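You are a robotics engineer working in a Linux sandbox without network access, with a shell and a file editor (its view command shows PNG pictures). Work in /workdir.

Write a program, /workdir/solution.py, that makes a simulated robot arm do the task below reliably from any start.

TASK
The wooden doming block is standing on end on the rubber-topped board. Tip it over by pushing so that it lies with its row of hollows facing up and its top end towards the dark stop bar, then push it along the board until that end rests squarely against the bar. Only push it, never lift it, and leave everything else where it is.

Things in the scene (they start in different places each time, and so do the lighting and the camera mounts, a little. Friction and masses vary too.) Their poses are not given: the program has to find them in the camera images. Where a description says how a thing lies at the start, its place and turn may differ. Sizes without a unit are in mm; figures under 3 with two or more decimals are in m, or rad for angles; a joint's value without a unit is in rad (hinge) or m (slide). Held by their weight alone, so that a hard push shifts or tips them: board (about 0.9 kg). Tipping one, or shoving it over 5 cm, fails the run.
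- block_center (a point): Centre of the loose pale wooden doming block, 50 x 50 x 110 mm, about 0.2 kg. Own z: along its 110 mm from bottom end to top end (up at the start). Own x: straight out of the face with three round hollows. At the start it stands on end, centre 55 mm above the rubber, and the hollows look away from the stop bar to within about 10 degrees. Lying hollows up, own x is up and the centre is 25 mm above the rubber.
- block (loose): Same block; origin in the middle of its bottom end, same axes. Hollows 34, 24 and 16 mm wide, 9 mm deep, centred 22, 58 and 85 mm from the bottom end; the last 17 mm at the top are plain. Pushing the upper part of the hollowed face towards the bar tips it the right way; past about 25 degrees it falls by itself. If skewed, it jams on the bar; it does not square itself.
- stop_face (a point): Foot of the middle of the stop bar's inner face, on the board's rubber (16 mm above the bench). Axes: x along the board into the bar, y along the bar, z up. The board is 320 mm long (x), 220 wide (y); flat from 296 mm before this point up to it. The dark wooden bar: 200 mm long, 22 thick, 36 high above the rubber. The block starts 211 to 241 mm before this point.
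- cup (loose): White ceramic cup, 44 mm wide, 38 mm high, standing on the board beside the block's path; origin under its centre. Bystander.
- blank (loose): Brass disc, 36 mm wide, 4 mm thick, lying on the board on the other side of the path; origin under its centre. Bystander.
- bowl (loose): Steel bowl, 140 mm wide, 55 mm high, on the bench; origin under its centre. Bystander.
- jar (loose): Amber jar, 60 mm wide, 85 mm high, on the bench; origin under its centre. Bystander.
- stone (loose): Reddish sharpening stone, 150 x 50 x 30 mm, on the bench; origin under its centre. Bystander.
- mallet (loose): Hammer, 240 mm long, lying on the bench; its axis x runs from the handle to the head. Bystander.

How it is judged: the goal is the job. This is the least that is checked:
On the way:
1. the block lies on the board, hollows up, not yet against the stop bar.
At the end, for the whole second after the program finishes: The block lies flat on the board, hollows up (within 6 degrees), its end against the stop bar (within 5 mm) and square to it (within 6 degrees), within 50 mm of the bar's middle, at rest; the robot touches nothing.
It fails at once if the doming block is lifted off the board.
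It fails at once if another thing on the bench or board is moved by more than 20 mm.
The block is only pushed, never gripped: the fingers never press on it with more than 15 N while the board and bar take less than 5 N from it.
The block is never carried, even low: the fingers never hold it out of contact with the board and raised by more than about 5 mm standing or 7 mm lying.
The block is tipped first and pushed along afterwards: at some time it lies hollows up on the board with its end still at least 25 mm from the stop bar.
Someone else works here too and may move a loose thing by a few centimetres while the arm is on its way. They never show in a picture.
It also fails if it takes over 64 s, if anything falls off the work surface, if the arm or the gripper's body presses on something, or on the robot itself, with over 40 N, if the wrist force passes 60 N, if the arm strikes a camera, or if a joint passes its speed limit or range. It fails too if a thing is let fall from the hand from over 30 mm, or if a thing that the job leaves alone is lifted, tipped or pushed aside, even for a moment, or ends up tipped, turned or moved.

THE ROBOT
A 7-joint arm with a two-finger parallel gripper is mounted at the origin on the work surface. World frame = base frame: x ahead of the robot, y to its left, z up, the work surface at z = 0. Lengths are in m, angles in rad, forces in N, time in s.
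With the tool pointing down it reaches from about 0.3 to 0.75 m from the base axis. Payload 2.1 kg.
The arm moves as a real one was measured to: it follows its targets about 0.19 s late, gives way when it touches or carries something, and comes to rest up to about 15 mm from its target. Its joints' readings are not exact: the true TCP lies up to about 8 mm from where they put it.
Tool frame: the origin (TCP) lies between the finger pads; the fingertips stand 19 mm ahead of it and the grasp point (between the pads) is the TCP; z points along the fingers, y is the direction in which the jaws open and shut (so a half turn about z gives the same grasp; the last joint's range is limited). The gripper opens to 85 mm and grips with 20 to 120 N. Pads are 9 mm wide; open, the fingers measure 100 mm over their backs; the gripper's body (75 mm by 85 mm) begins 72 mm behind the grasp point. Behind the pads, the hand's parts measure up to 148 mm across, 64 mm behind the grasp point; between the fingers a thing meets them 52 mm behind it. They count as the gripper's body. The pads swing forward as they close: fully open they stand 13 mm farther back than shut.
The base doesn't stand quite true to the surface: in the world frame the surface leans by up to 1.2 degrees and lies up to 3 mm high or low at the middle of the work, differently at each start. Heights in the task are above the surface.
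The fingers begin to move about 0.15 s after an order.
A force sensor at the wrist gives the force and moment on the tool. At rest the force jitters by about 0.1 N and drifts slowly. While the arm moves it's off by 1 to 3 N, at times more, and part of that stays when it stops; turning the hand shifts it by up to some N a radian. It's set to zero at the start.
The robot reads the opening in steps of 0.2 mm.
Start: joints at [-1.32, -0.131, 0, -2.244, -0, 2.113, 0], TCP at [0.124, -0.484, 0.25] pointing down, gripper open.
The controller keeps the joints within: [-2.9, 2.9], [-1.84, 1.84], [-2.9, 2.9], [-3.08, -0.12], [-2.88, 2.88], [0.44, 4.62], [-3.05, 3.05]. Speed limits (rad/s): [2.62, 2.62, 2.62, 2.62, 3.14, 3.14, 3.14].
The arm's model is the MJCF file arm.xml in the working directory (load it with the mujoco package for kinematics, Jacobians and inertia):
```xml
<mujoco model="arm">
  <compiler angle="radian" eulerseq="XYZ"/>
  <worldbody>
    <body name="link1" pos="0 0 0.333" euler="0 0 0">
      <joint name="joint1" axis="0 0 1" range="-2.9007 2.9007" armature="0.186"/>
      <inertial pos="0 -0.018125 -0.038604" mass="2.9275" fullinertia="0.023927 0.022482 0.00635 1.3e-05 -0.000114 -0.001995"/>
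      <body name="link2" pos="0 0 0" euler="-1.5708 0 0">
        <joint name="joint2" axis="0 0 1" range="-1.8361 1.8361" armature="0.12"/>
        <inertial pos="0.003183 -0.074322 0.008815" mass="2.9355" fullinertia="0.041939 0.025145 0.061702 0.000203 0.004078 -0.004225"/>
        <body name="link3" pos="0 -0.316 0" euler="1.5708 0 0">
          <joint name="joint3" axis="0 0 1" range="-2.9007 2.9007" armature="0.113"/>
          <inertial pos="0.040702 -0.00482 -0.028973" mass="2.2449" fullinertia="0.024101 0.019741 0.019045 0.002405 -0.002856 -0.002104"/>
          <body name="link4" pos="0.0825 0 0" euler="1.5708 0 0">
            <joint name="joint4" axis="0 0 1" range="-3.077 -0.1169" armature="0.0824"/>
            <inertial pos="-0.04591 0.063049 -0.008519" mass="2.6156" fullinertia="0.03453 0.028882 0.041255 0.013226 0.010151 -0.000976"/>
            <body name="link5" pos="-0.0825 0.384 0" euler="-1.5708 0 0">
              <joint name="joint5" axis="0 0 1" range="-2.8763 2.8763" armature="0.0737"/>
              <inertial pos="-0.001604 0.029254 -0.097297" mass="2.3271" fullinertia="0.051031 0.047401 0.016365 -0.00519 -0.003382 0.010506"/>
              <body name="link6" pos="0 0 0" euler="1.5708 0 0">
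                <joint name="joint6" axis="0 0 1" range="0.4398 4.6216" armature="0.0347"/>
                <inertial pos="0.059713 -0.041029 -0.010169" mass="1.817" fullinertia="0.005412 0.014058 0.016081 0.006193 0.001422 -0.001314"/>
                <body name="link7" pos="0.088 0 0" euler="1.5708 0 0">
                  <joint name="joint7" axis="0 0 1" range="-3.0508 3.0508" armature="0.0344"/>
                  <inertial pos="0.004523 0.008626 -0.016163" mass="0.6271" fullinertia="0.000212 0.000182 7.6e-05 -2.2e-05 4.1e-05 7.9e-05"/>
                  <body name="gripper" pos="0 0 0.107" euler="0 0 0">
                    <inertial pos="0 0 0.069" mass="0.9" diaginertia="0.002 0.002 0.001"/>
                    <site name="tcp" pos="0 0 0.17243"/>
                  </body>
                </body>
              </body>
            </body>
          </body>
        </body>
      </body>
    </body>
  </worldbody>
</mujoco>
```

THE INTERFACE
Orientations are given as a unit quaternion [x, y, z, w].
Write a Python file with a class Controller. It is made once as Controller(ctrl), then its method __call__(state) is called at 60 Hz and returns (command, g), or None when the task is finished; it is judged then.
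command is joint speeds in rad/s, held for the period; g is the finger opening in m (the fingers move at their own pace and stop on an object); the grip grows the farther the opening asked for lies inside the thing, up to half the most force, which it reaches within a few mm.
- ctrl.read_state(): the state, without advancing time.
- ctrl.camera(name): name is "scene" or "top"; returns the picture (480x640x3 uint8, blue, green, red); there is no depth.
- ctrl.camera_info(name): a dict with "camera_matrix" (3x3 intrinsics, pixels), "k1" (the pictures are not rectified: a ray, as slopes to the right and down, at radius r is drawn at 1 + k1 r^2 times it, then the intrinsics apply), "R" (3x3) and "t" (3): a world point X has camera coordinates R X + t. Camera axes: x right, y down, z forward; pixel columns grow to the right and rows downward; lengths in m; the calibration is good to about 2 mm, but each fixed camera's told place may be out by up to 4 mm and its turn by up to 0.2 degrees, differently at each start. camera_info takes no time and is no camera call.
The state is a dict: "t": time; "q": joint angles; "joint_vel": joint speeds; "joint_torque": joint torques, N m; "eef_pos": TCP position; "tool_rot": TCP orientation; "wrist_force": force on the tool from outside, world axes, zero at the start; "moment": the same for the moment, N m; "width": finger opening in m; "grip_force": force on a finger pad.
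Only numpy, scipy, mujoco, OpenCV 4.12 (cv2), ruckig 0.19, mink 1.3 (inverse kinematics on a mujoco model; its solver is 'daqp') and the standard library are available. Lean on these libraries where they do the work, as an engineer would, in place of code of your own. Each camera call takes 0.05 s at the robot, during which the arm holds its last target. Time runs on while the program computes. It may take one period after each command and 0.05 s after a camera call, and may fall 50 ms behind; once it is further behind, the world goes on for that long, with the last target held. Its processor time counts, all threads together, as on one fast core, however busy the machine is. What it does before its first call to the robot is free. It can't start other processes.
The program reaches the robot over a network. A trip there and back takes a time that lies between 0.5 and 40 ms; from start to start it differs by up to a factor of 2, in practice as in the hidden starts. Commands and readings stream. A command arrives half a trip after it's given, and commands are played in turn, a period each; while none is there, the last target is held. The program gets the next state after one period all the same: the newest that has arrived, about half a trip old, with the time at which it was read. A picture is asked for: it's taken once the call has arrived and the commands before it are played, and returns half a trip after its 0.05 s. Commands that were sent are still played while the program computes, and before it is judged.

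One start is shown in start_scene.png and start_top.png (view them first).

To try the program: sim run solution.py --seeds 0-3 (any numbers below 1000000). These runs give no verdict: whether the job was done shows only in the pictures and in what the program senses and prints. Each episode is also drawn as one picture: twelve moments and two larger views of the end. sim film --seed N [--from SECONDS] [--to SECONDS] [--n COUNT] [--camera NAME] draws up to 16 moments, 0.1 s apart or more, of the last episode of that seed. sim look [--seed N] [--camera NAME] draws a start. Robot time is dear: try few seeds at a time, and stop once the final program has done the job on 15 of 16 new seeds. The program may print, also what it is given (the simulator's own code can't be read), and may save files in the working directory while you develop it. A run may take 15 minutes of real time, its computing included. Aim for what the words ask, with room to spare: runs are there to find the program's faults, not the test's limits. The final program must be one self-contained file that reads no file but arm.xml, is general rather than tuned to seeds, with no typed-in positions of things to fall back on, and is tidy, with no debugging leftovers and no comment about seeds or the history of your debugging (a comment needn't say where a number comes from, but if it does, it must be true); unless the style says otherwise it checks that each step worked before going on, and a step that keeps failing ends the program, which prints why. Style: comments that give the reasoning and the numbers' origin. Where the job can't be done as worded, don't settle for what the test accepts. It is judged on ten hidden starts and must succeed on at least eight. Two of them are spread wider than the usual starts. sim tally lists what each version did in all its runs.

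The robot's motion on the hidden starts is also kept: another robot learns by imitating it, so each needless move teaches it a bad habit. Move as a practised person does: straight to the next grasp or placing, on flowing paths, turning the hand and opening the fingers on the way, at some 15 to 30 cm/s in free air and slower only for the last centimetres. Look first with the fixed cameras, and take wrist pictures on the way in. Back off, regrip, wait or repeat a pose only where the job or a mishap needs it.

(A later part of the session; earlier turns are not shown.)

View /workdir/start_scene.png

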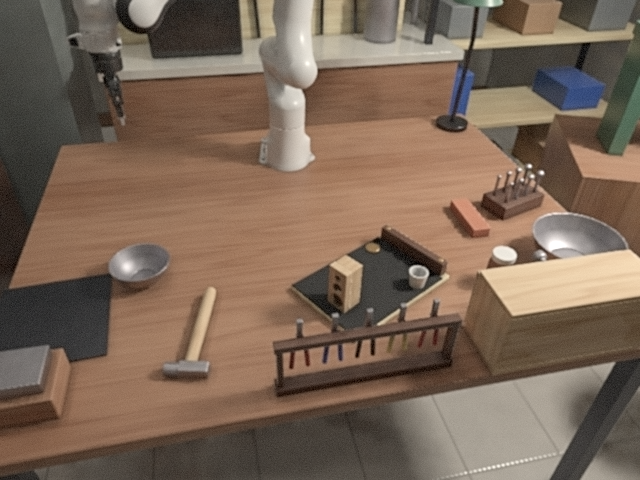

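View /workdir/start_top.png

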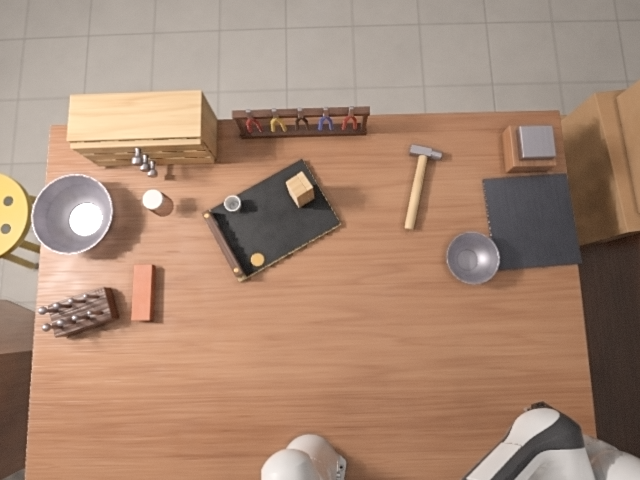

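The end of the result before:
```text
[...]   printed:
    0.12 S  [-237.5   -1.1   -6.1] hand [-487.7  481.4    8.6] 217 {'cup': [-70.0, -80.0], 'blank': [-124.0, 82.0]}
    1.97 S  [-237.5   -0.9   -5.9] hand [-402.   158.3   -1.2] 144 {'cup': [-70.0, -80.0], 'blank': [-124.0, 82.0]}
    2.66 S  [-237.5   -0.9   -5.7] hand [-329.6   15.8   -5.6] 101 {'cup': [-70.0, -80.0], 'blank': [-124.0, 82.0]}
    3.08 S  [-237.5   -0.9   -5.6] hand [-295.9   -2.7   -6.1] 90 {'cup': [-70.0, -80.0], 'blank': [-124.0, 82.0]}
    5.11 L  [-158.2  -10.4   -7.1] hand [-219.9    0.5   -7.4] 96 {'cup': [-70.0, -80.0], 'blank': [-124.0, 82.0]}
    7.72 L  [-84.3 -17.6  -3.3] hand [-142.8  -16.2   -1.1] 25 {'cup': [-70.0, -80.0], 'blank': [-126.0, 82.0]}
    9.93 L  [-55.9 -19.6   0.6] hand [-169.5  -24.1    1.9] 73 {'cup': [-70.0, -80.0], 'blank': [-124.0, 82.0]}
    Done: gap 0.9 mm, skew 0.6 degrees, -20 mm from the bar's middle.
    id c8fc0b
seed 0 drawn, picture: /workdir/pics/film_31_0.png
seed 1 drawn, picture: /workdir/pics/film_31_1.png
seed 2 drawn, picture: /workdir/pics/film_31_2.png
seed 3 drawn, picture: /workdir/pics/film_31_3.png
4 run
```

```bash
cd /workdir; cat > dev/view.py <<'E'
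import sys;sys.path[:0]=['.']
import numpy as np,cv2,pickle,mujoco,solution as S
from scipy.spatial.transform import Rotation
np.set_printoptions(suppress=True,linewidth=200,precision=1)
m=mujoco.MjModel.from_xml_path('arm.xml')
def load(s):
    d=pickle.load(open(f'dev/runs/s{s}.pkl','rb'));b=S.Frame(d['board']['origin'],d['board']['axes']);C={}
    for n,c in d['cams'].items(): C[n]=S.Camera.__new__(S.Camera);C[n].__dict__=c
    return d,b,C,S.Arm(m,d['log'][0][0])
if __name__=='__main__':
  rows=[]
  for s in sys.argv[1:]:
    d,b,C,arm=load(s);T=[]
    L=d['looks'][2:][:6]
    for i,ok,st,pose,hand in L:
        n,im,s0,s1=d['raw'][i-1];c=C[n];p=S.Picture(c,im,arm.spheres(s1['q']));f=b.at(pose)
        u=c.project(f.to_world([-.03,0,.04])).astype(int);K=3.5;px=lambda v:tuple(((v-u+45.5)*K).astype(int).tolist())
        t=cv2.resize(im[u[1]-45:u[1]+45,u[0]-45:u[0]+45],None,fx=K,fy=K,interpolation=cv2.INTER_CUBIC)
        cl=cv2.resize(p.clear[u[1]-45:u[1]+45,u[0]-45:u[0]+45],None,fx=K,fy=K)>.5
        cv2.drawContours(t,cv2.findContours((~cl).astype(np.uint8),cv2.RETR_LIST,cv2.CHAIN_APPROX_NONE)[0],-1,(0,0,255),1)
        for v in c.project(f.to_world(S.outline(S.STANDING if st else S.LYING,f.from_world(c.place))[0])):cv2.circle(t,px(v),1,(255,0,0),-1)
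        for y in np.linspace(-.1,.1,21):cv2.circle(t,px(c.project(b.to_world([0,y,.036]))),1,(255,255,0),-1)
        A=S.tool_axes(*hand[3:])
        for y in(-.0145,.0145):cv2.circle(t,px(c.project(hand[:3]+A[:,1]*y)),2,(0,255,0),-1)
        T.append(t)
    rows.append(np.hstack(T+[T[0]*0]*(6-len(T))))
  cv2.imwrite('dev/z.png',np.vstack(rows))
E
cat > dev/trace.py <<'E'
from view import *
d,b,C,arm=load(sys.argv[1]);L=d['log'];ck=np.array([l[1] for l in L]);P=np.array([l[2] for l in L]);t0,t1=map(float,sys.argv[2:4]);k=int(sys.argv[4])
for st,c,p,qt,cpu in L[::k]:
    if t0<st['t']<t1:
        h=S.Arm.measured(st);r=np.array([np.interp(st['t']-.19,ck,P[:,j]) for j in range(6)])
        print('%.2f'%st['t'],b.from_world(h[:3])*1e3,(h-r)[:3]@b.axes*1e3,'%.1f'%np.degrees(S.wrap(h-r)[3]),st['wrist_force']@b.axes)
E
python dev/view.py 0 1 2 3; python dev/trace.py 0 2 9.5 4; python dev/trace.py 3 7.5 9.5 3
```

View /workdir/dev/z.png

```text
2.04 [-410.5   34.1  130.1] [-2.5  0.3  3. ] 0.6 [ 0.4 -2.1  0.9]
2.11 [-393.7   26.3  126.3] [-2.3 -2.2  3.2] 0.3 [-0.2 -1.4  1.7]
2.17 [-376.5   20.   121.9] [-0.8 -3.5  2.7] 0.2 [-0.9 -0.7  1.3]
2.24 [-359.7   15.8  116.9] [ 1.  -3.4  1.5] 0.2 [-0.4 -2.6  1.4]
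2.31 [-344.3   13.2  111.9] [ 2.3 -2.3 -0.1] 0.2 [ 1.  -0.9  2. ]
2.38 [-330.8   11.4  107.4] [ 2.8 -1.1 -1.4] 0.3 [-0.5 -1.1  0.7]
2.50 [-310.6    8.7  101.8] [ 1.8 -0.1 -1.5] 0.1 [-0.6 -1.2  0.6]
2.57 [-301.7    7.7  100.1] [ 1.4 -0.3 -0.8] 0.0 [ 0.3 -1.8  1.2]
2.63 [-294.7    7.6   98.9] [ 0.5 -0.6  0.2] -0.1 [-0.1 -1.4  1.1]
2.70 [-288.7    7.6   98. ] [-0.4 -1.1  1.1] -0.2 [ 0.3 -1.2  0.6]
2.77 [-283.1    7.8   96.9] [-0.9 -1.3  1.6] -0.2 [ 1.1 -1.7  0.5]
2.83 [-277.5    8.4   95.4] [-0.9 -1.2  1.5] -0.2 [ 0.3 -1.6  1.4]
2.97 [-266.    10.1   92.1] [ 0.8 -0.1  0.2] -0.1 [ 0.6 -1.5  1.7]
3.03 [-261.2   11.    90.9] [ 1.3  0.5 -0.5] -0.0 [-0.1 -2.   1.5]
3.10 [-257.4   11.3   90.4] [ 0.9  0.5 -0.6] -0.0 [ 0.8 -1.5  1.2]
3.17 [-254.2   11.2   90.5] [ 0.1  0.1 -0.5] -0.1 [-0.5 -1.1  0.5]
3.23 [-251.2   10.8   90.9] [-0.8 -0.6 -0.5] -0.1 [-0.6 -1.9  0.7]
3.30 [-248.1   10.5   91.2] [-1.7 -1.1 -0.7] -0.1 [-1.5 -1.6  1.9]
3.37 [-244.8   10.4   91.6] [-2.3 -1.5 -1.2] -0.2 [-2.1 -1.7  2.1]
3.43 [-240.8   10.4   91.9] [-2.1 -1.7 -1.7] -0.1 [-1.3 -1.4  2.6]
3.50 [-236.    10.6   92.4] [-1.2 -1.8 -2.3] -0.1 [-0.5 -1.7  1.4]
3.57 [-230.8   10.9   93.2] [ 0.1 -1.8 -2.7] -0.0 [-1.5 -2.1  1.6]
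3.63 [-225.7   11.2   94.4] [ 1.4 -1.8 -2.6] 0.0 [-1.  -1.2  0.3]
3.70 [-221.    11.5   95.8] [ 2.2 -1.8 -2.1] 0.1 [-0.4 -1.7  1.3]
3.77 [-216.9   11.9   97.2] [ 2.3 -1.7 -1.6] 0.1 [-0.2 -1.9  1.3]
3.83 [-213.5   12.4   98.4] [ 1.7 -1.4 -1.1] 0.0 [-0.3 -2.   1.5]
3.90 [-210.5   13.    99.4] [ 0.8 -1.1 -0.6] 0.0 [-0.6 -2.   0.6]
3.97 [-207.3   13.6  100. ] [-0.1 -0.8 -0.2] -0.0 [-0.5 -1.4  1. ]
4.03 [-203.9   14.2  100.3] [-0.8 -0.4 -0.1] -0.0 [-0.4 -1.   1.7]
4.10 [-199.9   14.8  100.3] [-0.9 -0.1 -0.1] -0.0 [-0.5 -2.   1.1]
4.17 [-195.8   15.4  100.2] [-0.6  0.2 -0.2] -0.0 [-1.  -1.8  1.1]
4.23 [-191.9   16.   100.2] [ 0.1  0.6 -0.1] 0.0 [-0.4 -2.   1.3]
4.30 [-188.5   16.4  100.2] [0.8 0.8 0.1] 0.0 [ 0.1 -1.7  1.4]
4.37 [-186.2   16.6  100.3] [1.2 0.9 0.2] 0.0 [ 0.2 -1.1  0.8]
4.43 [-185.4   16.6  100.4] [1.1 0.8 0.4] 0.0 [ 0.3 -1.2  1.1]
4.50 [-185.6   16.4  100.3] [1.1 0.6 0.4] -0.0 [-0.  -1.6  1.2]
4.57 [-186.4   16.2  100.1] [2.  0.5 0.6] -0.1 [ 0.3 -1.8  1. ]
4.63 [-188.1   16.    99.7] [3.1 0.5 0.9] -0.3 [ 0.7 -1.7  1.2]
4.70 [-191.2   15.6   98.9] [3.7 0.3 1.4] -0.6 [-0.1 -1.6  1.5]
4.77 [-195.7   15.    97.9] [3.3 0.1 2.2] -1.0 [-0.8 -1.5  1.4]
4.83 [-201.2   14.5   96.3] [ 2.2 -0.2  2.9] -1.1 [-0.  -1.7  1.2]
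4.97 [-212.6   14.2   90.2] [-0.7  0.2  3.7] -1.0 [-0.4 -1.9  1.9]
5.03 [-216.6   14.6   86. ] [-1.3  0.8  4.1] -0.8 [-0.8 -2.1  0.9]
5.10 [-218.8   15.6   81.6] [-2.3  1.9  2. ] -0.7 [-0.9 -0.9  0.7]
5.17 [-219.8   16.2   76.4] [-1.2  2.7  2.3] -0.6 [-1.9 -1.8  0.6]
5.23 [-220.5   16.3   70.5] [-0.6  3.   2.2] -0.4 [-0.5 -2.3  1.4]
5.30 [-221.6   16.1   64.3] [-1.   3.   1.8] -0.3 [-0.  -2.3  0.9]
5.37 [-222.7   15.8   57.8] [-1.9  2.9  1.2] -0.2 [-0.2 -1.6  1.5]
5.43 [-223.6   15.9   51.3] [-2.9  3.1  0.4] -0.1 [-0.2 -1.5  1. ]
5.50 [-223.9   16.3   45. ] [-3.3  3.6 -0.5] -0.0 [-1.2 -1.3  1.1]
5.57 [-223.2   16.7   39.3] [-2.9  4.  -1.2] 0.0 [-1.2 -1.4  1.5]
5.63 [-221.4   16.7   34.6] [-2.5  3.9 -1.5] -0.0 [-0.6 -0.7  1. ]
5.70 [-218.6   16.3   30.8] [-2.3  3.4 -1.5] -0.0 [-0.6 -1.5  1.3]
5.77 [-215.3   15.7   27.8] [-2.2  2.6 -1.3] -0.0 [-0.5 -2.2  0.9]
5.83 [-211.3   15.1   25.8] [-2.   1.7 -1. ] 0.0 [-0.6 -2.1  0.7]
5.90 [-207.    14.7   24.5] [-1.4  1.  -0.9] 0.2 [-0.9 -2.2  1.6]
5.97 [-202.6   14.5   23.9] [-0.5  0.6 -1.1] 0.3 [ 0.2 -2.4  2. ]
6.03 [-198.9   14.4   23.7] [-0.1  0.3 -1.3] 0.4 [-1.1 -1.8  1.7]
6.10 [-196.5   14.    24. ] [-1.  -0.5 -1. ] 0.5 [-0.8 -1.3  1.1]
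6.17 [-194.1   13.6   24.2] [-2.  -1.3 -0.8] 0.6 [-1.6 -1.1  0.7]
6.23 [-191.3   13.5   24.4] [-2.5 -1.9 -0.6] 0.6 [-1.9 -1.2  0.5]
6.30 [-187.8   13.5   24.4] [-2.3 -2.3 -0.6] 0.5 [-2.3 -1.3  0.3]
6.37 [-183.7   13.6   24.4] [-1.4 -2.6 -0.6] 0.5 [-1.8 -1.5  0.2]
6.43 [-179.1   14.    24.3] [-0.2 -2.6 -0.7] 0.4 [-1.6 -1.2  0.1]
6.50 [-174.8   14.5   24.3] [ 0.8 -2.6 -0.7] 0.3 [-1.8 -1.1  0.7]
6.57 [-171.    14.8   24.3] [ 1.3 -2.6 -0.7] 0.3 [-2.6 -1.4  1.2]
6.63 [-167.9   15.    24.3] [ 1.1 -2.8 -0.7] 0.2 [-1.9 -1.4  1.8]
6.70 [-165.4   15.3   24.3] [ 0.3 -2.9 -0.7] 0.1 [-1.8 -2.2  2.6]
6.77 [-163.1   15.5   24.3] [-0.7 -3.1 -0.7] 0.1 [-2.8 -1.7  2.2]
6.83 [-160.6   15.8   24.3] [-1.6 -3.1 -0.7] 0.0 [-2.9 -1.8  2.9]
6.90 [-157.7   16.2   24.3] [-2.  -3.1 -0.7] -0.0 [-3.2 -1.4  3.5]
6.97 [-154.2   16.7   24.4] [-1.8 -2.9 -0.6] -0.0 [-3.  -1.8  2.5]
7.03 [-150.1   17.4   24.4] [-1.  -2.5 -0.6] -0.0 [-2.9 -2.8  2.5]
7.17 [-141.3   19.2   24.5] [ 1.2 -1.4 -0.5] -0.0 [-1.4 -1.6  3.4]
7.23 [-137.5   20.    24.5] [ 1.9 -0.9 -0.5] 0.1 [-1.4 -1.5  2.4]
7.30 [-135.    20.5   24.6] [ 1.5 -0.7 -0.4] 0.2 [-1.9 -1.9  1.8]
7.37 [-133.3   21.    24.7] [ 0.4 -0.2 -0.3] 0.2 [-1.7 -2.   1.6]
7.43 [-132.1   21.4   24.7] [-0.9  0.5 -0.3] 0.0 [-1.9 -2.   1.8]
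7.50 [-130.8   22.    24.7] [-2.1  1.4 -0.3] -0.2 [-2.3 -2.3  2. ]
7.57 [-129.3   22.7   24.7] [-2.8  2.6 -0.3] -0.4 [-1.9 -2.1  1.2]
7.63 [-127.1   23.4   25. ] [-2.6  3.8  0. ] -0.5 [-1.6 -1.7  0.1]
7.70 [-124.1   23.8   25.5] [-1.4  4.8  0.5] -0.6 [-1.2 -1.3 -0.2]
7.77 [-121.    23.6   26. ] [0.3 5.  1. ] -0.6 [-0.8 -1.2  0.3]
7.83 [-118.4   22.7   26.3] [1.6 4.3 1.3] -0.5 [-0.4 -1.4  0.5]
7.90 [-116.9   21.2   26.3] [2.2 2.9 1.3] -0.4 [-1.5 -1.8  0.5]
7.97 [-116.6   19.5   25.9] [1.7 1.2 0.9] -0.3 [-1.3 -1.8  0.3]
8.03 [-116.4   18.6   25.2] [1.  0.3 0.2] -0.3 [-2.9 -1.3  1.6]
8.10 [-116.4   18.3   24.6] [ 0.2 -0.1 -0.4] -0.3 [-2.8 -0.5  3.4]
8.17 [-116.4   18.3   24.5] [-0.7 -0.1 -0.5] -0.3 [-3.5  0.   3.3]
8.23 [-116.4   18.3   24.5] [-1.6 -0.1 -0.5] -0.3 [-3.3 -0.2  3.4]
8.30 [-116.4   18.3   24.6] [-2.4 -0.2 -0.4] -0.3 [-3.2 -0.3  2.7]
8.37 [-116.4   18.3   24.6] [-3.2 -0.2 -0.4] -0.3 [-3.7 -0.4  2.4]
8.43 [-116.4   18.3   24.6] [-3.8 -0.2 -0.4] -0.2 [-3.6 -0.4  2.5]
8.50 [-116.4   18.3   24.6] [-2.5 -0.1 -0. ] -0.2 [-3.1 -0.7  2.4]
8.57 [-116.5   18.3   24.6] [ 0.5 -0.   0.2] -0.2 [-1.7 -1.1  1.8]
8.63 [-117.    18.3   24.8] [4.9 0.2 0.1] -0.2 [-0.  -1.8  0.7]
8.70 [-118.7   18.    25.2] [ 9.3  0.  -1. ] -0.3 [ 0.5 -1.6  1.3]
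8.77 [-123.4   16.8   25.9] [11.8 -0.8 -3.4] -0.4 [ 1.7 -2.4  0.5]
8.83 [-131.5   15.1   27.8] [10.7 -2.3 -6.1] -0.5 [ 0.7 -1.2 -0.4]
8.90 [-141.5   12.6   32.2] [ 7.2 -4.5 -7.7] -0.6 [-0.6 -2.1 -0.1]
8.97 [-151.7    9.8   39.4] [ 2.9 -7.1 -7.1] -0.7 [-2.2 -2.   1.5]
9.03 [-160.2    7.5   48.7] [-0.5 -9.3 -4.7] -0.7 [-2.  -2.7  2.8]
9.10 [-166.1    6.7   58.7] [-1.9 -9.9 -1.3] -0.6 [-1.9 -1.8  1.3]
9.17 [-168.9    8.    67.8] [-1.  -8.5  1.7] -0.2 [-1.2 -2.6  1.6]
9.23 [-169.4   10.8   74.6] [ 1.1 -5.5  3.8] 0.2 [-0.1 -1.5  1.7]
7.54 [-152.9  -15.6   24.7] [ 0.6 -0.2 -0.3] 0.2 [-1.1 -0.4 -0.7]
7.59 [-150.9  -15.8   24.9] [ 0.1 -0.1 -0.1] 0.1 [-1.1  0.1 -0.8]
7.64 [-148.9  -15.9   24.9] [-0.4  0.1 -0.1] 0.1 [-1.2  0.3 -0.7]
7.76 [-143.6  -16.5   25.1] [-0.7  0.4  0.1] -0.1 [-1.3  0.5 -0.7]
7.81 [-141.   -16.9   25. ] [-0.4  0.3  0. ] -0.1 [-1.9  0.6 -0.2]
7.86 [-138.6  -17.4   25. ] [-0.1  0.1 -0. ] -0.1 [-1.6  0.6 -0.3]
7.91 [-136.3  -17.9   25.1] [ 0.1 -0.1  0.1] -0.1 [-1.1  0.5 -0.3]
7.96 [-133.9  -18.4   25.1] [ 0.4 -0.3  0.1] -0.0 [-1.   0.4 -0.4]
8.01 [-131.6  -18.9   25.3] [ 0.7 -0.4  0.3] -0.1 [-1.1  0.2 -0.7]
8.06 [-129.5  -19.4   25.4] [ 1.1 -0.6  0.4] -0.1 [-1.1 -0.3 -0.7]
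8.11 [-127.4  -19.9   25.5] [ 1.4 -0.7  0.5] -0.2 [-1.2 -0.2 -0.1]
8.16 [-125.6  -20.4   25.6] [ 1.6 -0.7  0.6] -0.3 [-1.   0.3 -1. ]
8.21 [-124.   -20.8   25.6] [ 1.8 -0.7  0.6] -0.5 [-1.2  0.7 -1.3]
8.26 [-122.7  -21.1   25.7] [ 1.9 -0.7  0.7] -0.6 [-0.3  0.8 -0.5]
8.31 [-121.5  -21.4   25.7] [ 1.9 -0.7  0.7] -0.7 [-0.8  0.3 -0.5]
8.36 [-120.6  -21.6   25.7] [ 1.9 -0.7  0.7] -0.7 [-0.9 -0.1 -0.6]
8.41 [-120.   -21.6   25.7] [ 1.7 -0.6  0.7] -0.6 [-1.5 -0.1 -0.4]
8.46 [-119.7  -21.5   25.6] [ 1.4 -0.6  0.6] -0.5 [-1.3  0.   0.2]
8.51 [-119.5  -21.5   25.6] [ 1.  -0.6  0.6] -0.4 [-1.7 -0.2 -0. ]
8.56 [-119.4  -21.5   25.7] [ 0.5 -0.6  0.7] -0.4 [-1.2 -0.3 -0.5]
8.61 [-119.2  -21.5   25.7] [ 0.  -0.7  0.7] -0.3 [-1.4 -0.1 -0.6]
8.66 [-118.9  -21.6   25.7] [-0.3 -0.7  0.7] -0.3 [-0.9  0.  -0.5]
8.71 [-118.4  -21.7   25.8] [-0.5 -0.9  0.8] -0.2 [-1.2 -0.2 -0.9]
8.76 [-117.9  -21.8   25.8] [-0.6 -1.   0.8] -0.2 [-0.9  0.  -0.8]
8.81 [-117.5  -21.8   25.7] [-0.8 -1.   0.7] -0.1 [-3.2 -0.2  0. ]
8.86 [-117.5  -21.7   25.7] [-1.5 -1.   0.7] -0.0 [-2.6 -0.2 -0.2]
8.91 [-117.5  -21.7   25.7] [-2.1 -1.   0.7] -0.0 [-2.6  0.1 -0.3]
8.96 [-117.4  -21.7   25.7] [-2.6 -1.   0.7] -0.0 [-2.9 -0.  -0.1]
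9.01 [-117.4  -21.7   25.7] [-3.2 -1.   0.7] -0.0 [-2.9  0.  -0.1]
9.06 [-117.5  -21.7   25.7] [-3.2 -1.   0.8] -0.0 [-2.6 -0.1  0. ]
9.11 [-117.5  -21.6   25.7] [-2.1 -0.9  1. ] -0.0 [-2.  -0.4  0.3]
9.16 [-117.6  -21.6   25.6] [ 0.1 -0.8  1.2] 0.0 [-2.  -0.7  0.5]
9.21 [-117.8  -21.5   25.6] [ 3.  -0.6  1.1] 0.0 [-0.7 -0.4  0.5]
9.26 [-118.6  -21.2   25.5] [ 6.3 -0.2  0.5] 0.0 [ 0.7  0.2 -0.2]
9.31 [-120.6  -21.    25.6] [ 9.   0.3 -0.6] 0.0 [ 0.3  0.6 -0.2]
9.36 [-124.3  -20.5   26.6] [10.6  1.  -1.8] 0.0 [ 1.1  0.5 -0.3]
9.41 [-129.7  -19.9   28.8] [10.6  1.7 -2.6] -0.0 [ 1.   0.7 -0.5]
9.46 [-136.6  -19.5   32.6] [ 8.8  2.3 -2.8] -0.1 [ 0.2  0.4 -0.4]
```

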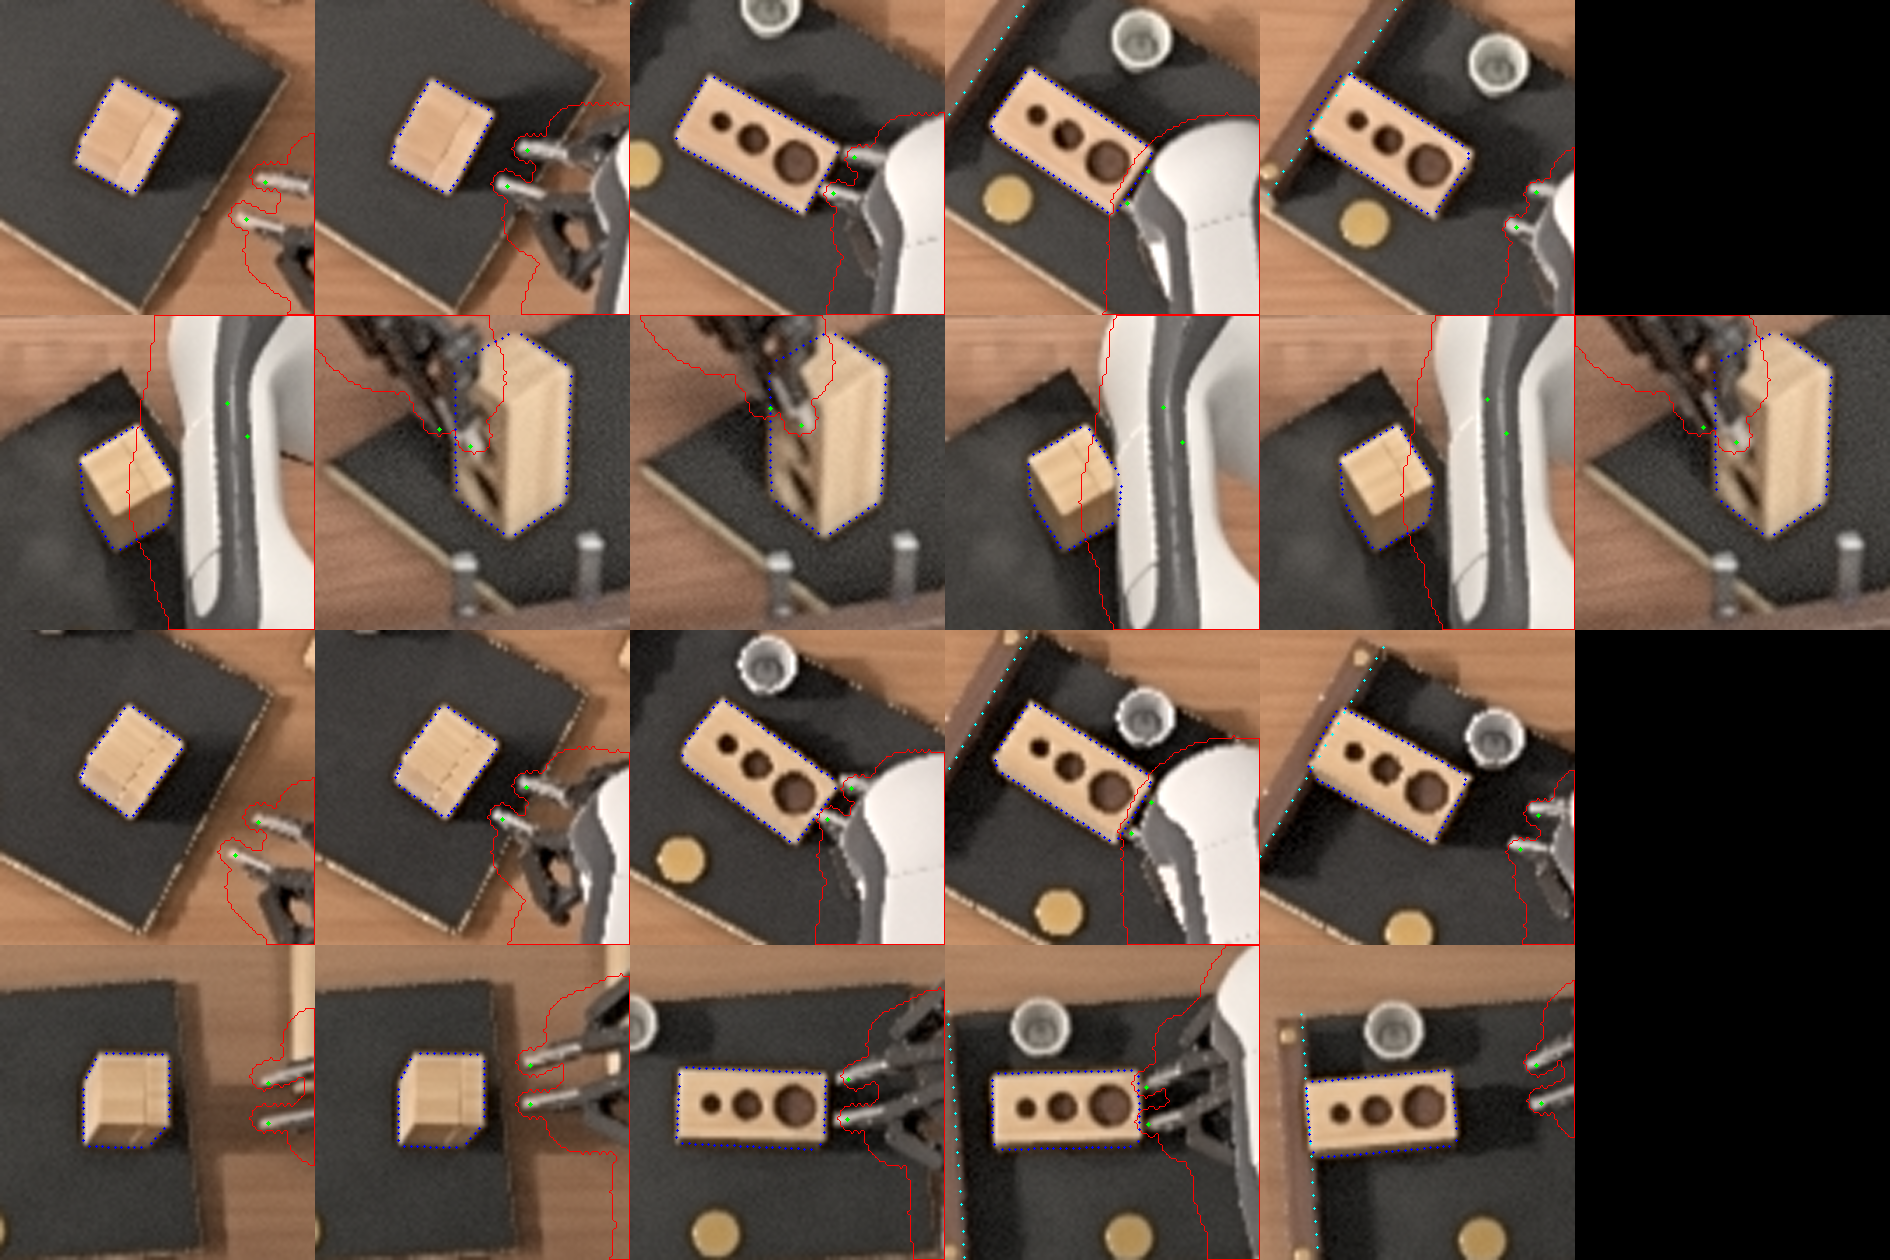

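```bash
cd /workdir; cat > dev/id2.py <<'E'
from view import *
np.set_printoptions(precision=3)
dd=mujoco.MjData(m)
for s in '0123':
    L=load(s)[0]['log'][2:];T=np.array([l[0]['t'] for l in L]);Q=np.array([l[0]['q'] for l in L]);V=np.array([l[0]['joint_vel'] for l in L]);QT=np.array([l[3] for l in L]);TAU=np.array([l[0]['joint_torque'] for l in L])
    Js=[];G=[]
    for q in Q:
        dd.qpos[:]=q;mujoco.mj_forward(m,dd);J=np.zeros((6,7));mujoco.mj_jacSite(m,dd,J[:3],J[3:],0);Js.append(J);G.append(dd.qfrc_bias.copy())
    Y=TAU-np.array(G);print(s,Y.std(0))
    for dl in(.02,.05,.08,.11):
        E=np.stack([np.interp(T-dl,T,QT[:,j]) for j in range(7)],1)-Q
        A=np.vstack([np.c_[np.diag(e),J[:3].T@J[:3]@e,J[3:].T@J[3:]@e,-np.diag(v),-J[:3].T@J[:3]@v,-J[3:].T@J[3:]@v] for e,v,J in zip(E,V,Js)])
        x=np.linalg.lstsq(A,Y.ravel(),rcond=None)[0];print(dl,x.round(1),(A@x-Y.ravel()).reshape(-1,7).std(0))
E
python dev/id2.py
```

```text
0 [1.107 1.057 0.996 0.92  0.691 0.5   0.302]
0.02 [ 40.4  32.   61.7  21.1  30.9  17.9  11.3 152.5   5.3   5.5   6.2   9.6   1.3   6.4   3.1   2.5  23.9   0.3] [0.457 0.358 0.485 0.415 0.33  0.171 0.166]
0.05 [ 48.3  36.8  80.2  23.1  34.2  21.6  13.1 190.9   6.4   7.1   6.9  12.2   2.6   6.3   3.5   2.5  24.5   0.5] [0.35  0.271 0.362 0.378 0.243 0.141 0.129]
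0.08 [ 59.7  41.2  98.2  24.6  35.6  24.1  13.7 226.8   8.5   8.7   7.2  13.4   3.4   5.6   3.5   2.2  23.2   0.8] [0.277 0.207 0.285 0.361 0.161 0.124 0.089]
0.11 [ 74.8  43.9 110.2  26.7  34.   24.5  12.2 246.2  12.    9.8   6.8  12.4   4.    4.3   2.9   1.5  18.3   1.3] [0.348 0.26  0.369 0.367 0.159 0.12  0.065]
1 [2.17  1.555 1.447 1.276 0.725 0.527 0.246]
0.02 [  9.5  24.6  61.1   1.2  38.6  20.3  18.  176.8   0.3   1.6   6.3  11.9  -0.8   7.9   2.2   1.8  25.8  -4.3] [0.961 0.57  0.752 0.647 0.413 0.174 0.281]
0.05 [ 21.   31.2  66.1   3.4  41.7  25.8  18.5 227.3   1.5   3.4   7.3  11.4   0.3   8.5   2.8   1.7  28.4  -3.3] [0.775 0.454 0.57  0.544 0.37  0.161 0.231]
0.08 [ 36.2  38.9  57.2   8.4  43.5  30.7  17.7 285.1   3.6   4.8   8.2   8.2   2.    8.4   2.8   1.4  29.9  -2.1] [0.586 0.366 0.429 0.468 0.328 0.174 0.174]
0.11 [ 55.6  46.9  34.2  18.4  42.   33.2  15.9 350.    6.6   5.4   8.7   3.3   4.6   7.    1.9   1.1  30.   -1. ] [0.608 0.377 0.498 0.505 0.29  0.226 0.13 ]
2 [1.121 1.031 0.932 0.839 0.797 0.59  0.299]
0.02 [ 36.8  33.9  46.7  26.7  33.3  19.8  12.1 159.1   4.1   7.3   6.7  10.4   3.    6.8   3.2   2.5  20.6   0.2] [0.489 0.319 0.474 0.404 0.314 0.181 0.153]
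0.05 [ 40.   40.   64.6  25.9  37.5  23.6  13.7 202.3   3.2   7.8   7.4  12.4   3.4   6.5   3.6   2.3  22.7   0. ] [0.401 0.241 0.39  0.364 0.219 0.139 0.132]
0.08 [ 41.9  45.9  81.1  24.3  39.6  26.2  14.4 244.4   2.6   7.6   7.7  13.    3.4   5.5   3.4   1.9  22.7   0. ] [0.383 0.216 0.36  0.348 0.151 0.121 0.119]
0.11 [ 42.4  48.5  89.8  24.7  38.8  25.9  13.7 265.8   4.3   6.8   7.   11.5   3.5   4.1   2.7   1.3  18.2   0.3] [0.492 0.314 0.446 0.362 0.161 0.132 0.105]
3 [1.102 1.328 0.93  0.955 0.732 0.47  0.261]
0.02 [ 30.2  50.7  42.7  10.   36.2  20.6  16.8 178.7   2.    8.1  13.9  10.3   2.    7.9   3.    3.4  28.8  -0.6] [0.661 0.628 0.57  0.406 0.253 0.169 0.162]
0.05 [ 41.6  56.3  58.   14.2  33.   24.5  15.7 219.9   7.3   9.3  14.   11.6   3.3   6.9   3.7   2.9  30.2   0.4] [0.554 0.513 0.483 0.327 0.183 0.158 0.104]
0.08 [ 55.8  59.7  68.2  18.2  28.   28.3  12.5 263.5  13.5  10.1  13.3  11.1   4.2   5.5   4.    2.   30.    1.4] [0.46  0.407 0.421 0.285 0.126 0.154 0.055]
0.11 [ 71.1  61.2  68.3  20.1  22.3  30.3   8.  294.7  19.4  10.3  11.9   8.7   4.3   3.9   3.7   1.1  26.4   2.2] [0.473 0.394 0.455 0.342 0.136 0.158 0.064]
```

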